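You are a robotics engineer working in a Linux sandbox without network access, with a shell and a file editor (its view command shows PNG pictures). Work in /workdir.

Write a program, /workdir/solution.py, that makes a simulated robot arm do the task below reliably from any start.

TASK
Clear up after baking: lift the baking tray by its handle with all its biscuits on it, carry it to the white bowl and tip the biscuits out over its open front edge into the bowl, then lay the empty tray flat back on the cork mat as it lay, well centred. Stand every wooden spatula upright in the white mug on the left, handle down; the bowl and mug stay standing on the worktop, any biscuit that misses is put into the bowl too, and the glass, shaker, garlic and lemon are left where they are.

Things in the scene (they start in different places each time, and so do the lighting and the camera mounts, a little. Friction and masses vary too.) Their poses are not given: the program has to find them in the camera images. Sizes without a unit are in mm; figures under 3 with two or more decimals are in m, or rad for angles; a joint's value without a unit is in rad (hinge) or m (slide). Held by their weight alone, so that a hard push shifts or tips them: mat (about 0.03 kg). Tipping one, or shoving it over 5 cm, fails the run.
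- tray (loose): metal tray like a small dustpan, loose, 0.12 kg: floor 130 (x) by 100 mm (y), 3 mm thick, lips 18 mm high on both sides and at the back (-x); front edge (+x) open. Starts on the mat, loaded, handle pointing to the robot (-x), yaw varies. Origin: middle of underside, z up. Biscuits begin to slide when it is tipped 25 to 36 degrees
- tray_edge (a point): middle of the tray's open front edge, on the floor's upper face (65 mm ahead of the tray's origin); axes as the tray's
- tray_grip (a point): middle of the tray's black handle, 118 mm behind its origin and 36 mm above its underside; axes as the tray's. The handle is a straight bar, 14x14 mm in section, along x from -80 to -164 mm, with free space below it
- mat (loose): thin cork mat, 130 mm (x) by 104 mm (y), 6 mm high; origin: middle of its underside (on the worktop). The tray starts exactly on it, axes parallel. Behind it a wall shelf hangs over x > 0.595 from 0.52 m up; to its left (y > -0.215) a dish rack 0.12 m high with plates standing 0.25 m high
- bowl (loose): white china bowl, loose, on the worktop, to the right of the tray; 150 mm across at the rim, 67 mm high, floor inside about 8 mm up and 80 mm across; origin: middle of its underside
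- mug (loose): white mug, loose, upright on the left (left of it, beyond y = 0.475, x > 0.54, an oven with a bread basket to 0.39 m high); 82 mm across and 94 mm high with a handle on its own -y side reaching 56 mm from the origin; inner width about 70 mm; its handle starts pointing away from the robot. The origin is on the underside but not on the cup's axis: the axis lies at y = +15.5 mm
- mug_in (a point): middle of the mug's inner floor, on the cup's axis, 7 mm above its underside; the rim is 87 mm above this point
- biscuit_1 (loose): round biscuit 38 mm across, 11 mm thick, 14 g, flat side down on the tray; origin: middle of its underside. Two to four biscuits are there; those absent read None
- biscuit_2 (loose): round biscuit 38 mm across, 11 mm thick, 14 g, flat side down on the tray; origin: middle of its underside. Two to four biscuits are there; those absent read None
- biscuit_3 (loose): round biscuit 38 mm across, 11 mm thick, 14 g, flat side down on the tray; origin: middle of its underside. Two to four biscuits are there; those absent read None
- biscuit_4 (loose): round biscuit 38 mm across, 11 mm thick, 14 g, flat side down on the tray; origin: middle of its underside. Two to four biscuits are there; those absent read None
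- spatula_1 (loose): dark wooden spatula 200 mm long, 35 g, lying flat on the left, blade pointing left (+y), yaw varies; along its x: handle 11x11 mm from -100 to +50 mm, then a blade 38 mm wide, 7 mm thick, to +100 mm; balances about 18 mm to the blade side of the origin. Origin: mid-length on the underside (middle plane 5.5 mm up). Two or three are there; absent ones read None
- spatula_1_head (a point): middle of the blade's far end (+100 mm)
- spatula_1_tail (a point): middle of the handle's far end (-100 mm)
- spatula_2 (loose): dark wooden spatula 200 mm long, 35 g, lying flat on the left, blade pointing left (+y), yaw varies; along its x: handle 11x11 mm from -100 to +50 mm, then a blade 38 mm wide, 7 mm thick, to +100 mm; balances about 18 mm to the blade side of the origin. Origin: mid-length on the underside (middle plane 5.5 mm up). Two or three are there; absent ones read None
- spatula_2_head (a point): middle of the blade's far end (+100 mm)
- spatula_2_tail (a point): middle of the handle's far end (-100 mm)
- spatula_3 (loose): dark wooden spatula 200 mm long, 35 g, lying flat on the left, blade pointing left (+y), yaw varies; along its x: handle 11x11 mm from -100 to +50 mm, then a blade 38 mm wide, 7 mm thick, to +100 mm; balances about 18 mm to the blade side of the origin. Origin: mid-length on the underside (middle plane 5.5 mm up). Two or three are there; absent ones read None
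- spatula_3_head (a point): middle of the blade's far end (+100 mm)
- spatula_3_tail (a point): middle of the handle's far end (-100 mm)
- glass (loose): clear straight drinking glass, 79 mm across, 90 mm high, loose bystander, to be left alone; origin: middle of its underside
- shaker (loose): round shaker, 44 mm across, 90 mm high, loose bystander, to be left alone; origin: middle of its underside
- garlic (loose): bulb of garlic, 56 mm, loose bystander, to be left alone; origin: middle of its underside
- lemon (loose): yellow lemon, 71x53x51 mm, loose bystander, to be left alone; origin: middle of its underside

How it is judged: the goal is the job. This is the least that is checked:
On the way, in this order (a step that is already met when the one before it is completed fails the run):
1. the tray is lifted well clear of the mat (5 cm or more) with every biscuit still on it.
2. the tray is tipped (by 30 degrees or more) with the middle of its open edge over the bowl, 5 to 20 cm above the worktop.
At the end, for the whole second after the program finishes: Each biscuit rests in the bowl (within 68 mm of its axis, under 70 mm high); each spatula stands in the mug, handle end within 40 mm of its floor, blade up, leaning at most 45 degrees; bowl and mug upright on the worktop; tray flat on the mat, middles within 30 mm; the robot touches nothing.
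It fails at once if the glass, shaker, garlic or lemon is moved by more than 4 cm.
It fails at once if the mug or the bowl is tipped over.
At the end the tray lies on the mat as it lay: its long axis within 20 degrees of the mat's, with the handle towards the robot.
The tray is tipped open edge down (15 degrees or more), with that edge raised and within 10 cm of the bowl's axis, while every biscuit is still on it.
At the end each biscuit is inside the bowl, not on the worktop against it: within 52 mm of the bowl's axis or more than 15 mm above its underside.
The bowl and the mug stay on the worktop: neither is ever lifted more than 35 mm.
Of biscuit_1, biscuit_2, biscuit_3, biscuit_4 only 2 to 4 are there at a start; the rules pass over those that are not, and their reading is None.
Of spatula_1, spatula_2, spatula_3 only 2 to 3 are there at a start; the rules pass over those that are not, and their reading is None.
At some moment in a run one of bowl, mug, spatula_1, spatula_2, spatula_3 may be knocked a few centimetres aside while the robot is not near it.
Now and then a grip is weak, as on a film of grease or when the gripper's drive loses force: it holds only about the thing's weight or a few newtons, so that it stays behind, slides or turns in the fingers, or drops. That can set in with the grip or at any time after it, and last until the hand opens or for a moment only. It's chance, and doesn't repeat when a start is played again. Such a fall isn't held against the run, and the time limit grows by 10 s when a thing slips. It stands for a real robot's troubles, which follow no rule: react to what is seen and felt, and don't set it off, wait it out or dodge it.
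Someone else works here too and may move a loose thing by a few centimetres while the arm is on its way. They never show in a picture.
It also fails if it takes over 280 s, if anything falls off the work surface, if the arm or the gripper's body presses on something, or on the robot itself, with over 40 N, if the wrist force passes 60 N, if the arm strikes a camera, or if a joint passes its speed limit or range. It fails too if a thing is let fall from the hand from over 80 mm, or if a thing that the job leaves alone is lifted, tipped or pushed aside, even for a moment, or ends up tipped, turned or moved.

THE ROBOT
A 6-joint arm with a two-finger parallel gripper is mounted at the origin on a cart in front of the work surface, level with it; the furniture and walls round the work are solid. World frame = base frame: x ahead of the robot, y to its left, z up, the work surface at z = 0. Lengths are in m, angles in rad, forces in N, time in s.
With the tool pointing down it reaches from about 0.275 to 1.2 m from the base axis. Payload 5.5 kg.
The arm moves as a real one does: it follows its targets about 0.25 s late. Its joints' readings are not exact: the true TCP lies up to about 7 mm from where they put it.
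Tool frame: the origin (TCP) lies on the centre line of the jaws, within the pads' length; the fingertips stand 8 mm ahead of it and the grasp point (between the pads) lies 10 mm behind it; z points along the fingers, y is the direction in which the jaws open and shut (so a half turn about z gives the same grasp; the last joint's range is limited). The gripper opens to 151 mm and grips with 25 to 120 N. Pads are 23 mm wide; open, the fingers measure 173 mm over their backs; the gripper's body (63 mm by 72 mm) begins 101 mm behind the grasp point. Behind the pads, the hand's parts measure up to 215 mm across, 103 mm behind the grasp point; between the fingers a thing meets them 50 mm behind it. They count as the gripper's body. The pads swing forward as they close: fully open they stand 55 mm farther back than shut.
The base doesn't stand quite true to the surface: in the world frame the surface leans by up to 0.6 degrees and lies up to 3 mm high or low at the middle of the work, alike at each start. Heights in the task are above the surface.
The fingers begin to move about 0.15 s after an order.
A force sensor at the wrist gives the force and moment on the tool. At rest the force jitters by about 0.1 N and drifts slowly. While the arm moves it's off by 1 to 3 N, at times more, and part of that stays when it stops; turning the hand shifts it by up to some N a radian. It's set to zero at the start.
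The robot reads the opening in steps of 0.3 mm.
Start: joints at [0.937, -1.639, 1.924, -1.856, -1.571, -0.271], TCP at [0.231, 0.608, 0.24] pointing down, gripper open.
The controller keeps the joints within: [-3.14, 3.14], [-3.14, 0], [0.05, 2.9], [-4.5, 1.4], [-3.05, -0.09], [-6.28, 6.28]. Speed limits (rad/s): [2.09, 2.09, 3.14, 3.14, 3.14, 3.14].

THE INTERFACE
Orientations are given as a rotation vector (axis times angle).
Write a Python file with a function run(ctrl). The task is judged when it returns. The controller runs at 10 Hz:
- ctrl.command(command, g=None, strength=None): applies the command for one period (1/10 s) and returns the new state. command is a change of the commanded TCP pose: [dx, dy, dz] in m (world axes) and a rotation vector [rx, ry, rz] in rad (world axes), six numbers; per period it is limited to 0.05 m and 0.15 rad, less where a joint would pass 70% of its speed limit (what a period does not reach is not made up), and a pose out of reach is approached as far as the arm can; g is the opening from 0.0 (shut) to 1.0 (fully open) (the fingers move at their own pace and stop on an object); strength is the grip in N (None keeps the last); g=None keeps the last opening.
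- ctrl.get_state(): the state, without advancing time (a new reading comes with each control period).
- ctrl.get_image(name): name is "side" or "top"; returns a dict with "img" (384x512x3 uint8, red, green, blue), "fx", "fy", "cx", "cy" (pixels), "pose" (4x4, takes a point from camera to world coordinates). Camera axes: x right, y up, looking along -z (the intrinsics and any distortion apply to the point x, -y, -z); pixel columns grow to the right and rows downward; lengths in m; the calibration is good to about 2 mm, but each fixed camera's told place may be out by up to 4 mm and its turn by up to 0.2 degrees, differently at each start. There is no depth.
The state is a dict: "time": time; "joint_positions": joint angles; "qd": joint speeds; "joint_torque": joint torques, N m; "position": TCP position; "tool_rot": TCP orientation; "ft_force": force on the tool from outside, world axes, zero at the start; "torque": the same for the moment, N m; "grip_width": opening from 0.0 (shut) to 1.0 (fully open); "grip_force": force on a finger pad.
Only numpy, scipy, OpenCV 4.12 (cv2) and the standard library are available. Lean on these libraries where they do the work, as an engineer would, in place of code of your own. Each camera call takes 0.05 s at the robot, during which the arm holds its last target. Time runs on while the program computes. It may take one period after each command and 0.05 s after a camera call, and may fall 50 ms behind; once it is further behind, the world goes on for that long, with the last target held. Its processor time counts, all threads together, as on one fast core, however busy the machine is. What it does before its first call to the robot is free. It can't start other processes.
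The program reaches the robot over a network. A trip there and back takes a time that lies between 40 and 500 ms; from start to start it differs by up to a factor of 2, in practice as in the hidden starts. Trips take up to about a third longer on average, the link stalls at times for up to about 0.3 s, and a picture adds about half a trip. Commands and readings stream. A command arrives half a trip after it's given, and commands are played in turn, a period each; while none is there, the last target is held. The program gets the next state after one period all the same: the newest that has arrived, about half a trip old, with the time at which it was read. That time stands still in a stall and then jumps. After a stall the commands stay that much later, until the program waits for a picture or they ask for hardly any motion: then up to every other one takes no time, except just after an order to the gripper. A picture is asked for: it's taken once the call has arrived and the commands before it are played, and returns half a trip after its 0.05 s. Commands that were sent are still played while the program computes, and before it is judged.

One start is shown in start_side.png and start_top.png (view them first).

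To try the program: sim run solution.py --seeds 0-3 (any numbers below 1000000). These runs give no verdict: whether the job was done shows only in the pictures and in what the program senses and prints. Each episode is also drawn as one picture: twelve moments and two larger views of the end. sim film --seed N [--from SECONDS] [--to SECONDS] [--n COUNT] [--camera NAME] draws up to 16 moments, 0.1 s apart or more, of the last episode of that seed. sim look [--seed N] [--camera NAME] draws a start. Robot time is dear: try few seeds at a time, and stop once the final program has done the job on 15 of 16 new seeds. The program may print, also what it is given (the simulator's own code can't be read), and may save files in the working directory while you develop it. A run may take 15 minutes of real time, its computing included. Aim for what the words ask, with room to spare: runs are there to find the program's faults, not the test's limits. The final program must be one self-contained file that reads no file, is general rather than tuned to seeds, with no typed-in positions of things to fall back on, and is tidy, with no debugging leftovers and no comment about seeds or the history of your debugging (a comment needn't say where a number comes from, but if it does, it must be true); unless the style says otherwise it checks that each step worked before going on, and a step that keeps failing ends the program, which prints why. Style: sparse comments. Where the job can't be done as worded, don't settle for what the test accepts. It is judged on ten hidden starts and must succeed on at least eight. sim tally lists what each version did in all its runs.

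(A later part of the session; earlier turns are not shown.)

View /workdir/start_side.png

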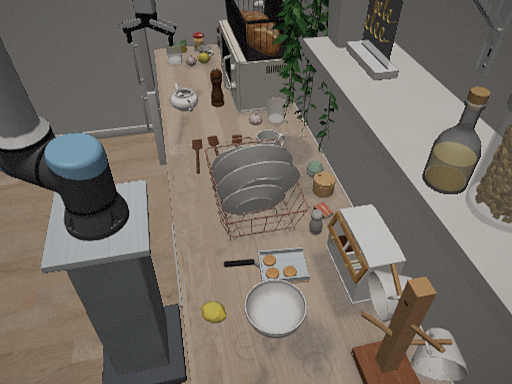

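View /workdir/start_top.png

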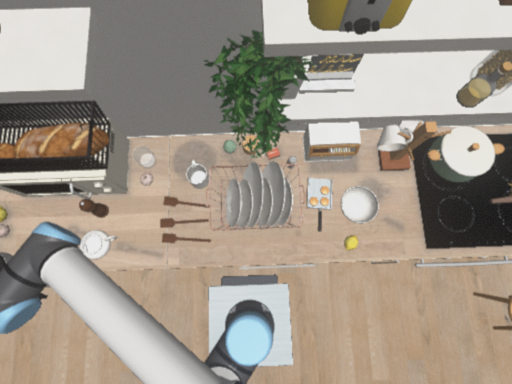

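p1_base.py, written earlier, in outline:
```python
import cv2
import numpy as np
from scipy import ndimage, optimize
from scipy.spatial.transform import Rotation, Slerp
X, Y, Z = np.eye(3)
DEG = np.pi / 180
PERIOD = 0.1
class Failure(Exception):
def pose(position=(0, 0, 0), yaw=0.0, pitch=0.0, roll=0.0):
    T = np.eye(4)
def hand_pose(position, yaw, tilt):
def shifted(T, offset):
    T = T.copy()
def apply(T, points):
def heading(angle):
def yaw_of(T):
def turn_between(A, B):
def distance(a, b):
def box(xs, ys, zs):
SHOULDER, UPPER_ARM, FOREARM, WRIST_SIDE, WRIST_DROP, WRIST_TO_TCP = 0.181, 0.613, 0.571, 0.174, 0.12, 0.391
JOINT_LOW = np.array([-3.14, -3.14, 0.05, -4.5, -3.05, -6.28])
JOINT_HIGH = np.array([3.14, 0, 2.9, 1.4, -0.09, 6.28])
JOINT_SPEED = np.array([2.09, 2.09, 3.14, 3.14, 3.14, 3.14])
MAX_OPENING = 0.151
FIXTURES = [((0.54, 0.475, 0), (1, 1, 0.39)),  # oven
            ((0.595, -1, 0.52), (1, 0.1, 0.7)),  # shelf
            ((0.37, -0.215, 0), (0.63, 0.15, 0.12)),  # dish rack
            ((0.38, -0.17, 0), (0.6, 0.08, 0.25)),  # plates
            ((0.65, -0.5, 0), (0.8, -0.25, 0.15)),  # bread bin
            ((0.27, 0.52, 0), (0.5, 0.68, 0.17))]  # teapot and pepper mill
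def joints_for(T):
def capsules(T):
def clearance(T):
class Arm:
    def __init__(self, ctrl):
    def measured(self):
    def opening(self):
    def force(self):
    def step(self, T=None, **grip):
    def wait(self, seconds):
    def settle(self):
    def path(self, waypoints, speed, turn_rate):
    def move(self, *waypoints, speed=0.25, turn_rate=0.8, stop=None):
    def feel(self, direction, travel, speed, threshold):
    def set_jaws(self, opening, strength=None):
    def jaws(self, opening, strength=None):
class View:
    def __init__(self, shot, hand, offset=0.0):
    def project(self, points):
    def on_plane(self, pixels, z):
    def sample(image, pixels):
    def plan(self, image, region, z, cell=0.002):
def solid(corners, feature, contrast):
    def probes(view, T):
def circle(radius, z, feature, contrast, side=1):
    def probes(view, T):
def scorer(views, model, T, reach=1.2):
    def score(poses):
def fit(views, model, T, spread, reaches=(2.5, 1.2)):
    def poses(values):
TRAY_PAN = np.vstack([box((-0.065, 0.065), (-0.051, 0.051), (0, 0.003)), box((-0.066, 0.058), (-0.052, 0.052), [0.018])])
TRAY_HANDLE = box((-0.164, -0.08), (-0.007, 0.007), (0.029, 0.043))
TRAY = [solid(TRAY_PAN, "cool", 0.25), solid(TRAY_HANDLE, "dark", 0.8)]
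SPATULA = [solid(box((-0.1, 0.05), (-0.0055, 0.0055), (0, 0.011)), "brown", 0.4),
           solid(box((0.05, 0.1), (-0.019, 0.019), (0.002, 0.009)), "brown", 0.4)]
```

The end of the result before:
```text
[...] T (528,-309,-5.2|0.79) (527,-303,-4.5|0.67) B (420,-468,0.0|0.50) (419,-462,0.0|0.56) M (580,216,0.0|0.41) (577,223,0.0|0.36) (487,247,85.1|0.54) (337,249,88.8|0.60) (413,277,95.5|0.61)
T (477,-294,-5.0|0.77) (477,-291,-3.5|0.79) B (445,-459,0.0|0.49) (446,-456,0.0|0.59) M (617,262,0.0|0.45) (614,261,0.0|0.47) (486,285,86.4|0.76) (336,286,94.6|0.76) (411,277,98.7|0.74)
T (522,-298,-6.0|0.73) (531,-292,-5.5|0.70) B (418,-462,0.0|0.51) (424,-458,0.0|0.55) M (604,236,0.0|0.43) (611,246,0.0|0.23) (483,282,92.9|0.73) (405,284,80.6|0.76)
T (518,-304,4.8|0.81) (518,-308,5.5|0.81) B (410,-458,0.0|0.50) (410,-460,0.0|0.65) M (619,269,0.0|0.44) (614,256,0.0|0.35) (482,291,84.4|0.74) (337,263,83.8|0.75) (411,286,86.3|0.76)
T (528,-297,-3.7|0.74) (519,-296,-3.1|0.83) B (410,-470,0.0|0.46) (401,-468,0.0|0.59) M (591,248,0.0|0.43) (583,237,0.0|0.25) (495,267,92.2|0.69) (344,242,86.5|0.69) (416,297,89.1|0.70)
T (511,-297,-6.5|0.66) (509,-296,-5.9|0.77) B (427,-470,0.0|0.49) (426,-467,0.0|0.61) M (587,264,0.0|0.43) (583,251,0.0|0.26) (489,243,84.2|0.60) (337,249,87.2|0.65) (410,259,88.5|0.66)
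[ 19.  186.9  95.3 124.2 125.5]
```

```bash
cd /workdir; cat > rec.py <<'E'


import pickle as _pk, time as _tm
_run = run
class _Rec:
    def __init__(s, c): s.c=c; s.log=[]; s.shots=[]; s.st=c.get_state()
    def get_state(s): s.st=s.c.get_state(); return s.st
    def command(s, d, g=None, strength=None):
        s.st=s.c.command(d, g=g, strength=strength); s.log.append((np.array(d), g, s.st)); return s.st
    def get_image(s, n):
        im=s.c.get_image(n); s.shots.append((n, im, s.c.get_state())); return im
def run(ctrl):
    r=_Rec(ctrl)
    try: _run(r)
    finally:
        n=f'data/run_{int(_tm.time()*1000)}.pkl'; print(n); _pk.dump((r.log, r.shots), open(n,'wb'))
E
cat > exp1.py <<'E'

def run(ctrl):
    np.set_printoptions(precision=4,suppress=True)
    arm=Arm(ctrl); home=arm.target
    def look(tag=''):
        v=[View(ctrl.get_image(n),arm.measured()) for n in('top','side')]
        print(tag,round(ctrl.get_state()['time'],1)); return v
    top,side=look()
    tr=find_flat_tray(top)[0]; tr2=fit([side],TRAY,tr,(.015,.015,0,.06))[0]; tr=pose((tr[:3,3]+tr2[:3,3])/2,(yaw_of(tr)+yaw_of(tr2))/2)
    b=find_round([top],BOWL,((.33,.58),(-.62,-.35)))[0]; b=(b+fit([side],BOWL,b,(.015,.015))[0])[:3,3]/2
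    mug=find_round([top],MUG,((.5,.72),(.15,.38)))[0][:3,3]
    sp=sorted([s[0] for s in find_lying_spatulas(top)],key=lambda T:-T[0,3])
    arm.set_jaws(.045,40)
    for k,S in enumerate(sp):
        for al in (30,25,20,15,10,5,0):
            G=S@hand_pose((.022,0,.008*np.cos(al*DEG)+.0115*np.sin(al*DEG)),0,-al*DEG)
            if min(clearance(shifted(G,h*Z)) for h in(0,.06))>.015: break
        print('alpha',al)
        arm.move(shifted(G,.16*Z),shifted(G,.06*Z)); look('hover')
        arm.move(shifted(G,.010*Z),speed=.1)
        hit=arm.feel(-Z,.025,.005,3); dz=arm.target[2,3]-G[2,3]; print(hit,dz)
        arm.move(shifted(arm.target,.004*Z)); arm.jaws(0); print('w',arm.opening,arm.state['grip_force']); look('closed')
        hold=np.linalg.inv(shifted(G,.001*Z))@S
        arm.move(shifted(G,.05*Z),speed=.1); look('lifted')
        az=-15*DEG; laz=az+[45,-45,0][k]*DEG; lean=[22,22,8][k]*DEG
        Rl=np.eye(4); Rl[:3,:3]=Rotation.from_rotvec(heading(laz+np.pi/2)*lean).as_matrix()
        F=Rl@pose(yaw=az,pitch=-np.pi/2); ax=F[:3,0]
        F[:3,3]=mug+.007*Z-.02*heading(laz)-F[:3,:3]@(-.1,0,.0055)
        H=F@np.linalg.inv(hold); above=shifted(H,ax*.115/ax[2])
        up=shifted(G,.17*Z); mid=above.copy(); mid[:3,3]=(.5,.29,.26)
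        print([clearance(T) for T in(up,mid,above,H)])
        arm.move(up,mid,above); look('above')
        arm.move(shifted(H,ax*.03),speed=.06)
        print('floor',arm.feel(-ax,.04,.01,2),arm.target[:3,3]-H[:3,3]); arm.settle(); look('in')
        arm.jaws(.045); arm.wait(.3)
        back=shifted(arm.target,-.07*arm.target[:3,2]); arm.move(back,speed=.1); look('released')
        arm.move(shifted(back,(-.08,0,.1)))
    G=tr@hand_pose((-.112,0,.036),0,30*DEG)@pose((0,0,.01))
    arm.move(hand_pose((.42,.2,.33),0,.3),hand_pose((.40,-.3,.33),0,.3),shifted(G,.08*Z)); look('hover')
    arm.move(G,speed=.08); look('at'); arm.jaws(0,80); arm.wait(.3); print('w',arm.opening,arm.state['grip_force']); look('closed')
    hold=np.linalg.inv(tr)@G
    arm.move(shifted(G,.02*Z),speed=.05); look('low')
    arm.move(shifted(G,.085*Z),speed=.1); look('high')
    tip=lambda a,z:pose(b+(-.028,0,z),0,a*DEG)@pose((-.065,0,0))@hold
    arm.move(tip(0,.09),speed=.12); look('bowl')
    arm.move(tip(10,.087),tip(20,.082),turn_rate=.4);
    arm.move(*[tip(a,.08) for a in(25,30,35,40,45)],turn_rate=.15); arm.wait(.5); look('tipped')
    arm.move(tip(25,.09),tip(0,.1)); look('level')
    arm.move(shifted(G,.09*Z),shifted(G,.02*Z),speed=.15); look('over')
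    arm.move(shifted(G,.001*Z),speed=.04); arm.jaws(.045); arm.move(shifted(G,.1*Z)); look('done')
    arm.move(hand_pose((.33,-.35,.33),0,0)); look('end')
E
cat p1_base.py exp1.py rec.py > dev.py; time sim run dev.py --seeds 0; ls pics
```

```text
seed 0: stopped at 48.88 s: the force at the wrist passed 60 N (48.88 s, 0.28 s of it while the program computed)
  peaks (forces smoothed over 0.04 s; joint_speed as a share of its limit): {'wrist_N': 60.55, 'joint_speed': 0.26}; upsets: ['mug knocked at 43.0 s']
  printed:
     0.3
    alpha 30
    hover 4.1
    True -0.001822946944697361
    w 0.006984250663129974 40.23902530688929
    closed 10.6
    lifted 12.3
    [np.float64(0.04974788179051878), np.float64(0.12876548445822938), np.float64(0.0825525892676867), np.float64(0.07127051292139394)]
    above 17.4
    floor True [0.0005 0.0003 0.0015]
    in 24.4
    released 27.4
    alpha 30
    hover 33.2
    True -0.0021906791353332802
    w 0.006984250663129974 40.36080262098949
    closed 39.7
    lifted 41.5
    [np.float64(0.08161446110930214), np.float64(0.16071809105016918), np.float64(0.05133852295161852), np.float64(0.03062313009383805)]
    above 47.0
    data/run_1799220224901.pkl
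seed 0 drawn, picture: /workdir/pics/film_35_0.png
1 run
film_35_0.png
look_1.png

real	2m31.556s
user	0m0.039s
sys	0m0.008s
```

View /workdir/pics/film_35_0.png

```bash
cd /workdir; cat > lg.py <<'E'
import pickle,glob,sys,numpy as np,cv2
from p1_base import *
np.set_printoptions(precision=1,suppress=True,linewidth=200)
def load(k=-1):
    return pickle.load(open(k if isinstance(k,str) else sorted(glob.glob('data/run_*'))[k],'rb'))
def H(s):
    T=pose(s['position']);T[:3,:3]=Rotation.from_rotvec(s['tool_rot']).as_matrix();return T
def show(log,a,b):
    c=log[0][2]['position'].copy()
    for d,g,s in log:
        c+=d[:3]
        if a<=s['time']<=b: print(f"{s['time']:.2f}",c*1e3,s['position']*1e3,s['ft_force'],(s['torque']*100),f"{s['grip_width']*151:.1f} {s['grip_force']:.0f}",'' if g is None else g)
def sheet(shots,idx,ctr,half=(55,45),sc=4,cols=4,name='a.png',mask=True):
    I=[]
    for i in idx:
        n,im,s=shots[i]; v=View(im,H(s)); u=v.project(np.array(ctr,float) if ctr is not None else s['position']).astype(int)
        big=cv2.resize(im['img'],None,fx=sc,fy=sc,interpolation=cv2.INTER_CUBIC)
        if mask:
            cs,_=cv2.findContours((cv2.resize(v.free,None,fx=sc,fy=sc)<.5).astype(np.uint8),cv2.RETR_LIST,cv2.CHAIN_APPROX_NONE);cv2.drawContours(big,cs,-1,(0,255,0),1)
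        c=cv2.getRectSubPix(big,(half[0]*2*sc,half[1]*2*sc),(float(u[0]*sc),float(u[1]*sc))); cv2.putText(c,f"{i} {s['time']:.1f}",(3,14),0,.5,(255,0,0),2);I.append(c)
    while len(I)%cols:I.append(I[0]*0)
    cv2.imwrite(name,np.vstack([np.hstack(I[i:i+cols]) for i in range(0,len(I),cols)])[...,::-1])
E
python3 -c "
from lg import *
log,sh=load();show(log,5.5,12.3);print();show(log,19,25.5);print();show(log,46,49)
sheet(sh,range(2,18),(.5,.27,.1))"
```

View /workdir/a.png

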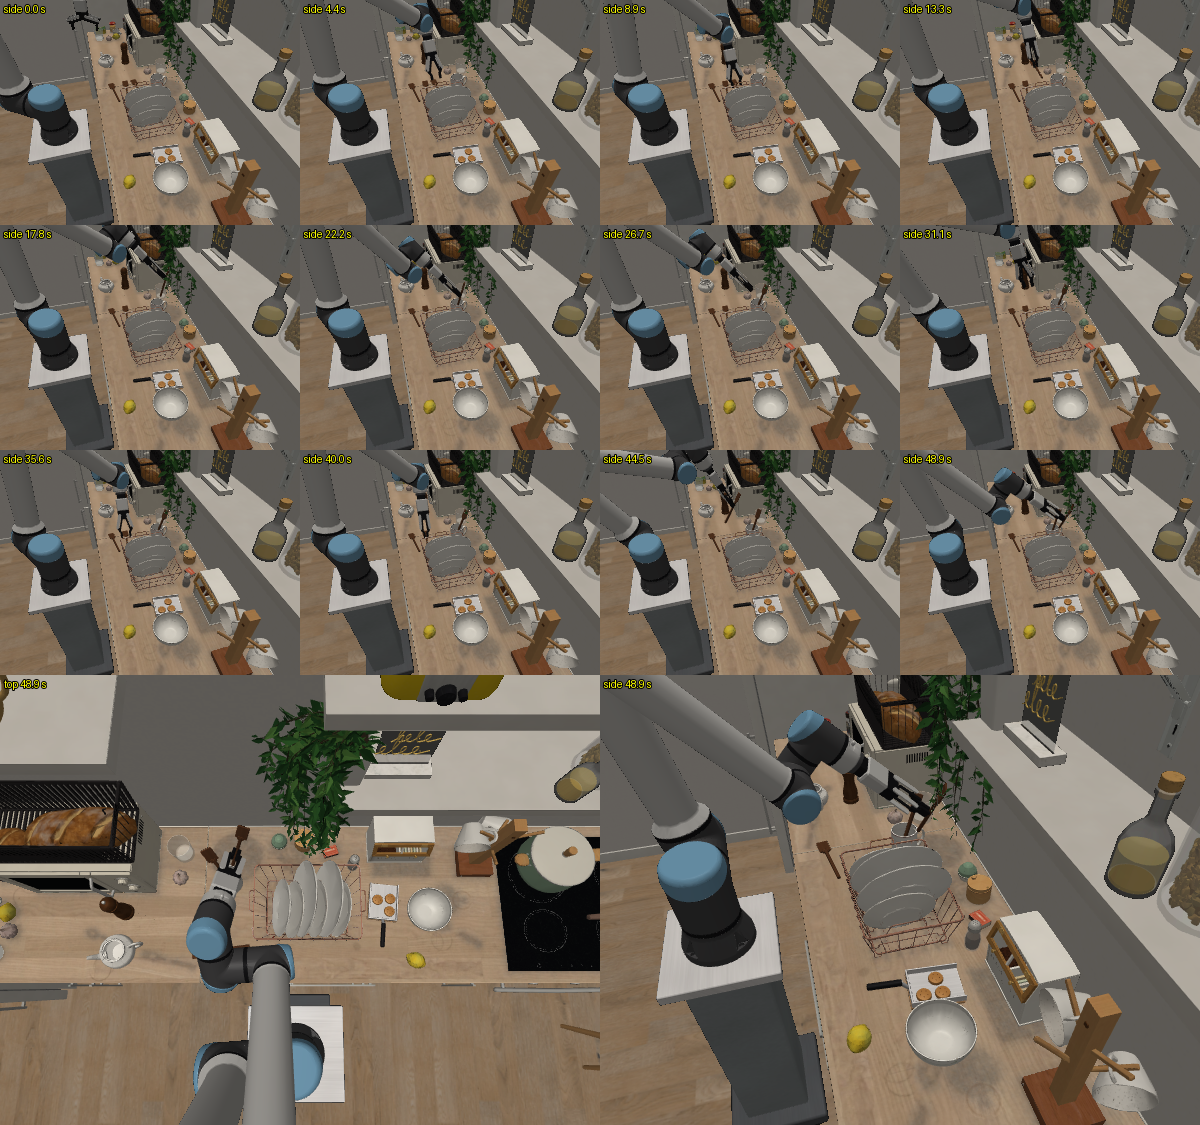

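```text
5.50 [488.8 279.7  22.7] [488.8 279.6  23.2] [-0.6 -0.2 -0.4] [158.6  21.7  -0.4] 45.0 0 
5.59 [488.8 279.7  22.7] [488.8 279.6  23. ] [-0.7  0.  -0.3] [158.3  22.   -0.3] 45.0 0 
5.70 [488.8 279.7  22.7] [488.8 279.6  22.8] [-0.5 -0.1 -0.4] [158.6  22.2  -1.5] 45.0 0 
5.80 [488.8 279.7  22.2] [488.8 279.6  22.7] [-0.4 -0.  -0.4] [158.5  21.6  -0.8] 45.0 0 
5.89 [488.8 279.7  21.7] [488.8 279.7  22.7] [-0.5 -0.1 -0.3] [158.2  21.6  -0.9] 45.0 0 
6.00 [488.8 279.7  21.2] [488.8 279.6  22.5] [-0.1  0.  -0.1] [157.6  22.2  -1.4] 45.0 0 
6.10 [488.8 279.7  20.7] [488.8 279.7  22.2] [-0.3  0.3 -0.3] [158.6  21.6  -1.4] 45.0 0 
6.19 [488.8 279.7  20.2] [488.8 279.6  21.8] [-0.4 -0.1 -0.5] [158.3  22.3  -1.7] 45.0 0 
6.28 [488.8 279.7  19.7] [488.8 279.6  21.4] [-0.6  0.  -0.6] [158.7  21.3  -1. ] 45.0 0 
6.40 [488.8 279.7  19.2] [488.8 279.7  20.8] [-0.3  0.  -0.6] [157.9  22.4  -0.4] 45.0 0 
6.50 [488.8 279.7  18.7] [488.8 279.6  20.3] [-0.5  0.1 -0.4] [158.7  21.3  -1.2] 45.0 0 
6.60 [488.8 279.7  18.2] [488.8 279.6  19.8] [-0.4 -0.1 -0.3] [158.3  21.5  -1.1] 45.0 0 
6.70 [488.8 279.7  17.7] [488.8 279.6  19.4] [-0.   0.2 -0.2] [159.3  21.2  -1.3] 45.0 0 
6.80 [488.8 279.7  17.2] [488.8 279.6  18.8] [-0.6  0.2 -0.3] [159.3  22.5  -1.4] 45.0 0 
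6.90 [488.8 279.7  16.7] [488.8 279.6  18.3] [-0.7  0.2  0.1] [159.3  22.6  -1.7] 45.0 0 
6.99 [488.8 279.7  16.2] [488.8 279.6  17.9] [-0.4  0.3 -0.2] [159.3  23.3  -1.3] 45.0 0 
7.10 [488.8 279.7  15.7] [488.8 279.6  17.4] [-0.6  0.5 -0.2] [159.3  23.6  -2. ] 45.0 0 
7.19 [488.8 279.7  15.2] [488.8 279.6  16.9] [-0.5  0.5 -0. ] [159.9  22.6  -1.9] 45.0 0 
7.30 [488.8 279.7  14.7] [488.8 279.6  16.4] [-0.4  0.2 -0.5] [158.6  21.2  -1.1] 45.0 0 
7.40 [488.8 279.7  14.2] [488.8 279.6  15.9] [-0.4  0.1 -0.2] [159.5  21.9  -2.2] 45.0 0 
7.50 [488.8 279.7  13.7] [488.8 279.6  15.3] [-0.2  0.  -0.4] [159.1  21.5  -0.6] 45.0 0 
7.60 [488.8 279.7  13.2] [488.8 279.6  14.9] [-0.1  0.2 -0.6] [158.6  20.6  -0.8] 45.0 0 
7.70 [488.8 279.7  12.7] [488.8 279.6  14.4] [-0.1  0.3 -0.6] [159.1  20.5  -0.2] 45.0 0 
7.79 [488.8 279.7  12.2] [488.8 279.6  13.9] [ 0.   0.5 -0.6] [159.8  21.   -0. ] 45.0 0 
7.89 [488.8 279.7  11.7] [488.8 279.6  13.4] [ 0.2  0.4 -0.3] [157.9  21.2  -0.2] 45.0 0 
8.00 [488.8 279.7  11.2] [488.8 279.6  12.8] [-0.2  0.2 -0.4] [159.   20.4  -0.8] 45.0 0 
8.09 [488.8 279.7  10.7] [488.8 279.6  12.4] [-0.   0.5 -0.2] [159.2  20.3  -0.5] 45.0 0 
8.20 [488.8 279.7  10.2] [488.8 279.6  11.8] [-0.2  0.3 -0.2] [158.8  21.4  -1.1] 45.0 0 
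8.30 [488.8 279.7   9.7] [488.8 279.6  11.3] [-0.1  0.  -0.2] [157.1  20.8  -1.1] 45.0 0 
8.40 [488.8 279.7   9.2] [488.8 279.6  10.9] [-0.5 -0.1  0.9] [141.4  22.8  -2.9] 45.0 0 
8.49 [488.8 279.7   8.7] [488.9 279.6  10.5] [-1.8  0.1  5.3] [ 60.3  59.2 -30.8] 45.0 3 
8.52 [488.8 279.7  10.9] [488.9 279.7  10.4] [-2.8  0.2  7. ] [ 27.1  81.8 -45.2] 45.0 4 
8.70 [488.8 279.7  11.7] [489.1 279.7  10.1] [-10.4   0.5  23.8] [-271.7  308.6 -190.7] 45.0 12 
8.80 [488.8 279.7  12.5] [489.1 279.7  10.2] [-8.7  0.1 19. ] [-200.2  263.4 -160.8] 45.0 10 
8.89 [488.8 279.7  13.3] [488.9 279.7  10.4] [-3.5 -0.5  6.5] [ 16.1 107.1 -60.7] 45.0 3 
9.00 [488.8 279.7  14.1] [488.8 279.6  11. ] [-0.7 -0.4  0.2] [150.3  26.6  -4.2] 45.0 0 
9.09 [488.8 279.7  14.9] [488.8 279.6  11.7] [-0.9 -0.3 -0. ] [157.6  23.1  -1.9] 45.0 0 
9.20 [488.8 279.7  14.9] [488.8 279.6  12.5] [-0.5 -0.4 -0.4] [156.8  22.   -1.3] 45.0 0 
9.30 [488.8 279.7  14.9] [488.8 279.6  13.4] [-0.5 -0.2 -0.2] [157.2  22.4  -1.1] 45.0 0 
9.40 [488.8 279.7  14.9] [488.8 279.6  14. ] [-0.5 -0.1 -0.1] [158.2  21.9  -0.7] 45.0 0 
9.45 [488.8 279.7  14.9] [488.8 279.7  14.3] [-0.4  0.  -0.2] [158.2  21.8  -0.9] 45.0 0 0.0
9.60 [488.8 279.7  14.9] [488.8 279.6  14.7] [-0.3 -0.2 -0.2] [156.9  22.2  -0.9] 45.0 0 
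9.69 [488.8 279.7  14.9] [488.8 279.7  14.8] [-0.3 -0.1 -0.4] [157.1  22.4  -1.2] 45.0 0 
9.78 [488.8 279.7  14.9] [488.8 279.7  14.8] [-0.4 -0.4 -0.6] [157.1  21.8  -0.4] 33.2 0 
9.90 [488.8 279.7  14.9] [488.8 279.6  14.8] [-0.5 -0.2 -0.4] [157.5  22.4  -1.6] 14.5 0 
9.99 [488.8 279.7  14.9] [489.  279.9  15.2] [-6.4  2.5 10.9] [  35.2  194.4 -109. ] 7.0 40 
10.10 [488.8 279.7  14.9] [489.  279.9  15.2] [-5.8  2.2 10.3] [ 44.7 176.9 -98.6] 7.0 40 
10.20 [488.8 279.7  14.9] [488.9 279.9  15.2] [-5.7  2.3 10.2] [ 45.4 175.8 -97.9] 7.0 40 
10.68 [488.8 279.7  16.9] [488.9 279.9  15.2] [-5.7  2.4 10.2] [ 45.8 175.9 -97.7] 7.0 40 
10.77 [488.8 279.7  20.9] [488.9 279.9  15.3] [-4.3  2.1  6.5] [114.5 133.7 -68.3] 7.0 40 
10.88 [488.8 279.7  26.9] [488.7 279.7  15.9] [-0.7 -0.5 -1. ] [165.8  24.4  -1.7] 6.7 41 
10.97 [488.8 279.7  34.9] [488.7 279.6  18. ] [-0.3 -0.4 -1.2] [168.   22.3  -1.1] 6.7 41 
11.07 [488.8 279.7  44.5] [488.7 279.6  21.9] [-0.6 -0.  -2. ] [168.   23.7  -1.4] 6.7 41 
11.18 [488.8 279.7  52. ] [488.7 279.6  27.5] [-1.5  0.2 -1.7] [167.4  23.6  -1.2] 6.7 41 
11.28 [488.8 279.7  57.6] [488.8 279.7  34.7] [-1.4 -0.1 -0.5] [165.5  24.3  -2.2] 6.7 41 
11.37 [488.8 279.7  61.2] [488.9 279.7  41.7] [-0.8 -0.4 -0.8] [163.4  23.2  -1.8] 6.7 41 
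11.47 [488.8 279.7  62.7] [488.9 279.7  49.2] [-0.2 -0.1 -2.2] [163.4  21.6  -0.8] 6.7 41 
11.57 [488.8 279.7  62.7] [488.9 279.7  54.2] [-0.7  0.4 -0.6] [163.6  21.5  -0.8] 6.7 41 
11.66 [488.8 279.7  62.7] [488.9 279.7  57.9] [-0.3 -0.4  0.1] [162.   22.9  -1.5] 6.7 41 
11.78 [488.8 279.7  62.7] [488.9 279.7  60.6] [-0.3 -0.3 -0.4] [163.2  22.1  -0.7] 6.7 41 
11.87 [488.8 279.7  62.7] [488.8 279.7  61.6] [-0.6 -0.2 -0.9] [164.4  21.4  -0.4] 6.7 41 
11.97 [488.8 279.7  62.7] [488.8 279.7  62.2] [ 0.1  0.  -1.1] [165.4  20.9  -0.1] 6.7 41 

19.07 [639.3 249.2 155.7] [646.3 253.2 175.2] [-0.5 -0.7 -0.3] [111.3 209.2  -3.1] 6.7 41 
19.17 [638.3 248.6 152.7] [644.4 252.  169.8] [-0.  -0.4  0.3] [112.7 210.2  -1.8] 6.7 41 
19.25 [637.6 248.2 150.9] [642.8 251.2 165.4] [-0.8 -0.2  0. ] [112.6 210.9  -2.6] 6.7 41 
19.37 [637.4 248.  150.1] [640.9 250.  160. ] [-0.2 -0.7 -1.2] [112.2 214.8  -4.2] 6.7 41 
19.47 [637.4 248.  150.1] [639.6 249.3 156.3] [-0.2 -0.4 -0.4] [112.6 212.   -3.1] 6.7 41 
19.57 [637.4 248.  150.1] [638.6 248.7 153.5] [ 0.7 -0.3 -0.1] [113.4 211.9  -2. ] 6.7 41 
19.67 [637.4 248.  150.1] [638.  248.4 151.8] [ 0.2  0.3 -0.2] [112.7 211.3  -1.9] 6.7 41 
19.77 [637.4 248.  150.1] [637.6 248.2 150.9] [ 0.4 -0.1  0.3] [113.1 210.2  -2.3] 6.7 41 
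19.87 [637.4 248.  150.1] [637.5 248.1 150.5] [ 0.2 -0.5  0. ] [112.2 209.9  -1.7] 6.7 41 
19.96 [637.4 248.  150.1] [637.4 248.  150.3] [ 0.3 -0.1  0.4] [112.7 209.5  -2.4] 6.7 41 
20.06 [637.1 247.8 149.2] [637.4 248.  150.1] [ 0.4 -0.1  0.2] [111.9 210.1  -1.7] 6.7 41 
20.16 [636.7 247.7 148.3] [637.4 248.  150.1] [0.4 0.  0.3] [111.9 209.2  -2.1] 6.7 41 
20.26 [636.4 247.5 147.4] [637.3 248.  150. ] [ 0.4 -0.   0.4] [112.6 208.2  -1. ] 6.7 41 
20.37 [636.1 247.3 146.4] [637.2 247.9 149.5] [ 0.2 -0.5  0.5] [111.4 208.3  -1.5] 6.7 41 
20.46 [635.8 247.1 145.5] [636.9 247.8 148.9] [ 0.3 -0.2  0.1] [111.7 209.6  -3.2] 6.7 41 
20.57 [635.4 246.9 144.6] [636.6 247.6 148. ] [ 0.7 -0.3 -0. ] [111.5 209.   -2.3] 6.7 41 
20.67 [635.1 246.7 143.6] [636.3 247.4 147.1] [ 0.8 -0.2 -0.4] [112.1 208.6  -2.2] 6.7 41 
20.77 [634.8 246.5 142.7] [636.  247.2 146.2] [ 0.2 -0.1 -0. ] [111.4 209.1  -1.8] 6.7 41 
20.87 [634.5 246.3 141.8] [635.7 247.  145.3] [ 0.4 -0.3  0.1] [112.4 209.   -2.8] 6.7 41 
20.97 [634.1 246.2 140.9] [635.4 246.9 144.4] [ 0.4 -0.4 -0.3] [112.2 210.1  -2.4] 6.7 41 
21.06 [633.8 246.  139.9] [635.1 246.7 143.5] [ 0.1 -0.5 -0. ] [111.4 210.5  -2.1] 6.7 41 
21.17 [633.5 245.8 139. ] [634.7 246.5 142.5] [ 0.4 -0.3  0.2] [111.4 209.4  -1.6] 6.7 41 
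21.26 [633.2 245.6 138.1] [634.4 246.3 141.7] [ 0.6 -0.3  0.4] [111.6 209.7  -1.7] 6.7 41 
21.36 [632.8 245.4 137.2] [634.1 246.1 140.8] [ 0.1 -0.   0.6] [112.2 209.3  -1.6] 6.7 41 
21.47 [632.5 245.2 136.2] [633.7 245.9 139.8] [ 0.1 -0.1  0. ] [112.1 210.4  -1.3] 6.7 41 
21.57 [632.2 245.  135.3] [633.4 245.7 138.8] [ 0.4  0.4 -0.4] [112.7 210.9  -2.6] 6.7 41 
21.67 [631.9 244.8 134.4] [633.1 245.5 137.9] [ 0.4  0.2 -0.5] [112.8 210.3  -1.9] 6.7 41 
21.77 [631.5 244.7 133.5] [632.8 245.4 137. ] [0.6 0.5 0.1] [112.6 210.4  -1.3] 6.7 41 
21.87 [631.2 244.5 132.5] [632.5 245.2 136. ] [ 0.6 -0.   0.4] [113.4 208.7  -1.7] 6.7 41 
21.94 [630.9 244.3 131.6] [632.2 245.  135.3] [0.5 0.2 0.4] [112.5 209.3  -1.3] 6.7 41 
22.05 [630.6 244.1 130.7] [631.9 244.8 134.3] [ 0.1 -0.1  0.2] [112.3 210.4  -1.5] 6.7 41 
22.15 [630.2 243.9 129.7] [631.5 244.6 133.4] [ 0.2 -0.1 -0.3] [112.1 209.8  -1.5] 6.7 41 
22.15 [629.9 243.7 128.8] [631.5 244.6 133.4] [ 0.2 -0.1 -0.3] [112.1 209.8  -1.5] 6.7 41 
22.37 [629.6 243.5 127.9] [630.8 244.2 131.4] [ 0.2  0.5 -0. ] [111.9 210.3  -1.7] 6.7 41 
22.47 [629.3 243.3 127. ] [630.5 244.1 130.6] [ 0.   0.1 -0.1] [113.1 211.3  -2.8] 6.7 41 
22.55 [628.9 243.2 126. ] [630.3 243.9 130. ] [ 0.2 -0.1 -0.3] [112.1 209.4  -2. ] 6.7 41 
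22.67 [628.6 243.  125.1] [630.1 243.8 129.2] [ 0.2 -0.3 -0. ] [111.4 210.7  -1.1] 6.7 41 
22.77 [628.3 242.8 124.2] [629.7 243.6 128.3] [ 0.2 -0.3  0.1] [112.5 210.2  -1. ] 6.7 41 
22.87 [628.  242.6 123.3] [629.4 243.4 127.4] [ 0.8  0.5 -0.1] [112.4 210.3  -1.5] 6.7 41 
22.97 [627.7 242.4 122.3] [629.1 243.2 126.5] [-0.1 -0.3 -0.2] [111.7 209.6  -2.3] 6.7 41 
23.07 [627.3 242.2 121.4] [628.8 243.1 125.6] [-0.1 -0.5  0.6] [110.6 209.6  -3. ] 6.7 41 
23.16 [627.  242.  120.5] [628.5 242.9 124.8] [ 0.  -0.2  0. ] [111.3 209.9  -3.4] 6.7 41 
23.27 [626.7 241.8 119.5] [628.2 242.7 123.8] [ 0.  -0.1  0.5] [111.6 193.3   4.3] 6.7 41 
23.37 [626.4 241.7 118.6] [628.1 242.6 123.2] [1.3 0.7 3.9] [82.4 87.3 29.4] 6.7 41 
23.47 [628.2 242.7 123.8] [628.1 242.5 122.8] [1.9 0.9 7.3] [ 47.5 -23.6  55.2] 6.7 41 
23.55 [628.2 242.7 123.8] [628.2 242.4 122.5] [ 3.   1.7 10.4] [  19.1 -121.7   78.8] 6.7 41 
23.67 [628.2 242.7 123.8] [628.3 242.4 122.2] [ 3.4  2.  13.8] [ -15.6 -242.2  106.8] 6.7 42 
23.76 [628.2 242.7 123.8] [628.3 242.4 122.4] [2.6 1.5 9.4] [ 33.  -91.   74.5] 6.7 41 
23.87 [628.2 242.7 123.8] [628.2 242.6 122.9] [1.2 0.5 3.9] [81.5 77.7 33.3] 6.7 41 
24.50 [628.2 242.7 123.8] [628.2 242.7 123.8] [ 0.5 -0.4 -0.1] [111.2 198.1   2.9] 6.7 41 0.2980132450331126
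24.62 [628.2 242.7 123.8] [628.2 242.7 123.8] [ 0.6 -0.4 -0. ] [111.9 197.2   2.4] 6.7 41 
24.71 [628.2 242.7 123.8] [628.2 242.7 123.8] [ 0.2 -0.5 -0.1] [107.1 203.4  -3.4] 11.7 0 
24.83 [628.2 242.7 123.8] [628.2 242.7 123.8] [ 0.1 -0.3  0.1] [107.  202.1  -3.4] 31.8 0 
24.93 [628.2 242.7 123.8] [628.2 242.7 123.8] [ 0.1 -0.3  0. ] [106.8 202.1  -3.5] 44.7 0 
25.02 [628.2 242.7 123.8] [628.2 242.7 123.8] [ 0.2 -0.2  0.1] [107.1 202.1  -3.2] 45.0 0 
25.13 [628.2 242.7 123.8] [628.2 242.7 123.7] [ 0.3 -0.3 -0. ] [107.3 201.8  -3.2] 45.0 0 
25.23 [628.2 242.7 123.8] [628.2 242.7 123.8] [ 0.3 -0.5 -0. ] [106.5 202.1  -2.9] 45.0 0 
25.32 [626.9 243.4 125.2] [628.2 242.7 123.8] [ 0.2 -0.3  0. ] [107.4 202.2  -2.3] 45.0 0 
25.43 [624.4 244.7 128. ] [628.1 242.7 123.8] [ 0.3 -0.4 -0. ] [106.3 201.5  -2.3] 45.0 0 

46.06 [641.3 166.5 237.3] [617.4 188.6 240.9] [ 0.9 -1.7 -0.1] [  0.4 230.5  -8.8] 6.7 41 
46.16 [641.3 166.5 237.3] [627.4 179.4 239.4] [ 0.8 -0.8 -0.2] [ -0.9 232.  -10.7] 6.7 41 
46.26 [641.3 166.5 237.3] [634.  173.3 238.3] [ 1.  -1.3 -0. ] [  0.2 232.8  -8.4] 6.7 41 
46.36 [641.3 166.5 237.3] [637.7 169.8 237.7] [-0.  -0.8 -0.7] [  2.1 236.1  -7.6] 6.7 41 
46.46 [641.3 166.5 237.3] [639.5 168.1 237.5] [ 0.4  0.  -0.9] [  3.9 238.3  -4.6] 6.7 41 
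46.56 [641.3 166.5 237.3] [640.5 167.2 237.3] [ 0.2 -0.7 -0.2] [  3.9 238.4  -4.1] 6.7 41 
46.66 [641.3 166.5 237.3] [640.9 166.8 237.3] [ 0.2 -0.4  0. ] [  5.6 237.7  -3.9] 6.7 41 
47.09 [641.1 166.9 236.2] [641.3 166.5 237.2] [ 0.1 -0.4  0. ] [  5.5 239.3  -3.5] 6.7 41 
47.19 [640.6 167.7 234. ] [641.2 166.6 237.1] [ 0.3 -0.4 -0.1] [  6.1 237.5  -2.9] 6.7 41 
47.27 [640.  168.8 230.6] [641.2 166.6 236.8] [-0.  -0.3  0.1] [  5.7 237.2  -3.1] 6.7 41 
47.38 [639.1 170.4 226.2] [641.1 166.9 236. ] [ 0.2 -0.2  0.4] [  5.6 235.9  -4.9] 6.7 41 
47.49 [637.9 172.3 220.6] [640.7 167.5 234.3] [ 0.1 -1.1  0.1] [  4.7 236.1  -5. ] 6.7 41 
47.59 [636.8 174.3 215.1] [640.2 168.5 231.6] [ 0.1 -0.9  0.5] [  4.  235.   -3.8] 6.7 41 
47.67 [635.7 176.2 209.5] [639.6 169.5 228.5] [ 0.1 -0.6  0.1] [  4.7 234.6  -4.9] 6.7 41 
47.79 [634.6 178.2 203.9] [638.6 171.4 223.2] [ 0.6 -0.5 -0.2] [  5.1 237.6  -4.2] 6.7 41 
47.88 [633.5 180.1 198.4] [637.6 173.  218.5] [ 1.3  1.1 -0.6] [  6.6 236.   -3.5] 6.7 41 
47.99 [632.3 182.1 192.8] [636.5 175.  212.7] [ 1.3 -0.   0.1] [  5.8 237.5  -3.5] 6.7 41 
48.09 [631.2 184.  187.3] [635.4 177.  207.3] [ 0.1 -0.6 -0.8] [  5.3 238.4  -4.4] 6.7 41 
48.18 [630.1 185.9 181.7] [635.9 178.3 204.9] [ 4.9 -9.4 23.2] [-256.7 -551.7 -234.3] 6.7 42 
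48.27 [629.  187.9 176.1] [637.1 179.4 203.7] [  8.3 -16.6  42.2] [ -482.5 -1189.4  -432.9] 6.7 43 
48.39 [627.8 189.8 170.6] [637.9 181.1 200.7] [ 12.1 -19.4  54.2] [ -568.1 -1530.6  -512.1] 6.7 43 
48.48 [626.7 191.8 165. ] [637.2 182.9 196.1] [ 13.3 -16.5  48.4] [ -516.8 -1466.4  -470.5] 6.7 41 
48.59 [625.7 193.6 159.8] [636.1 185.  190.1] [ 14.7 -20.1  55.4] [ -580.  -1708.4  -531.6] 6.7 40 
48.69 [624.8 195.  155.7] [635.1 187.  184.6] [ 15.4 -18.   49. ] [ -524.3 -1583.7  -483.3] 6.4 40 
48.79 [624.2 196.1 152.7] [634.1 189.  179.1] [ 15.8 -17.2  47.8] [ -530.7 -1630.9  -491.1] 5.9 40
```

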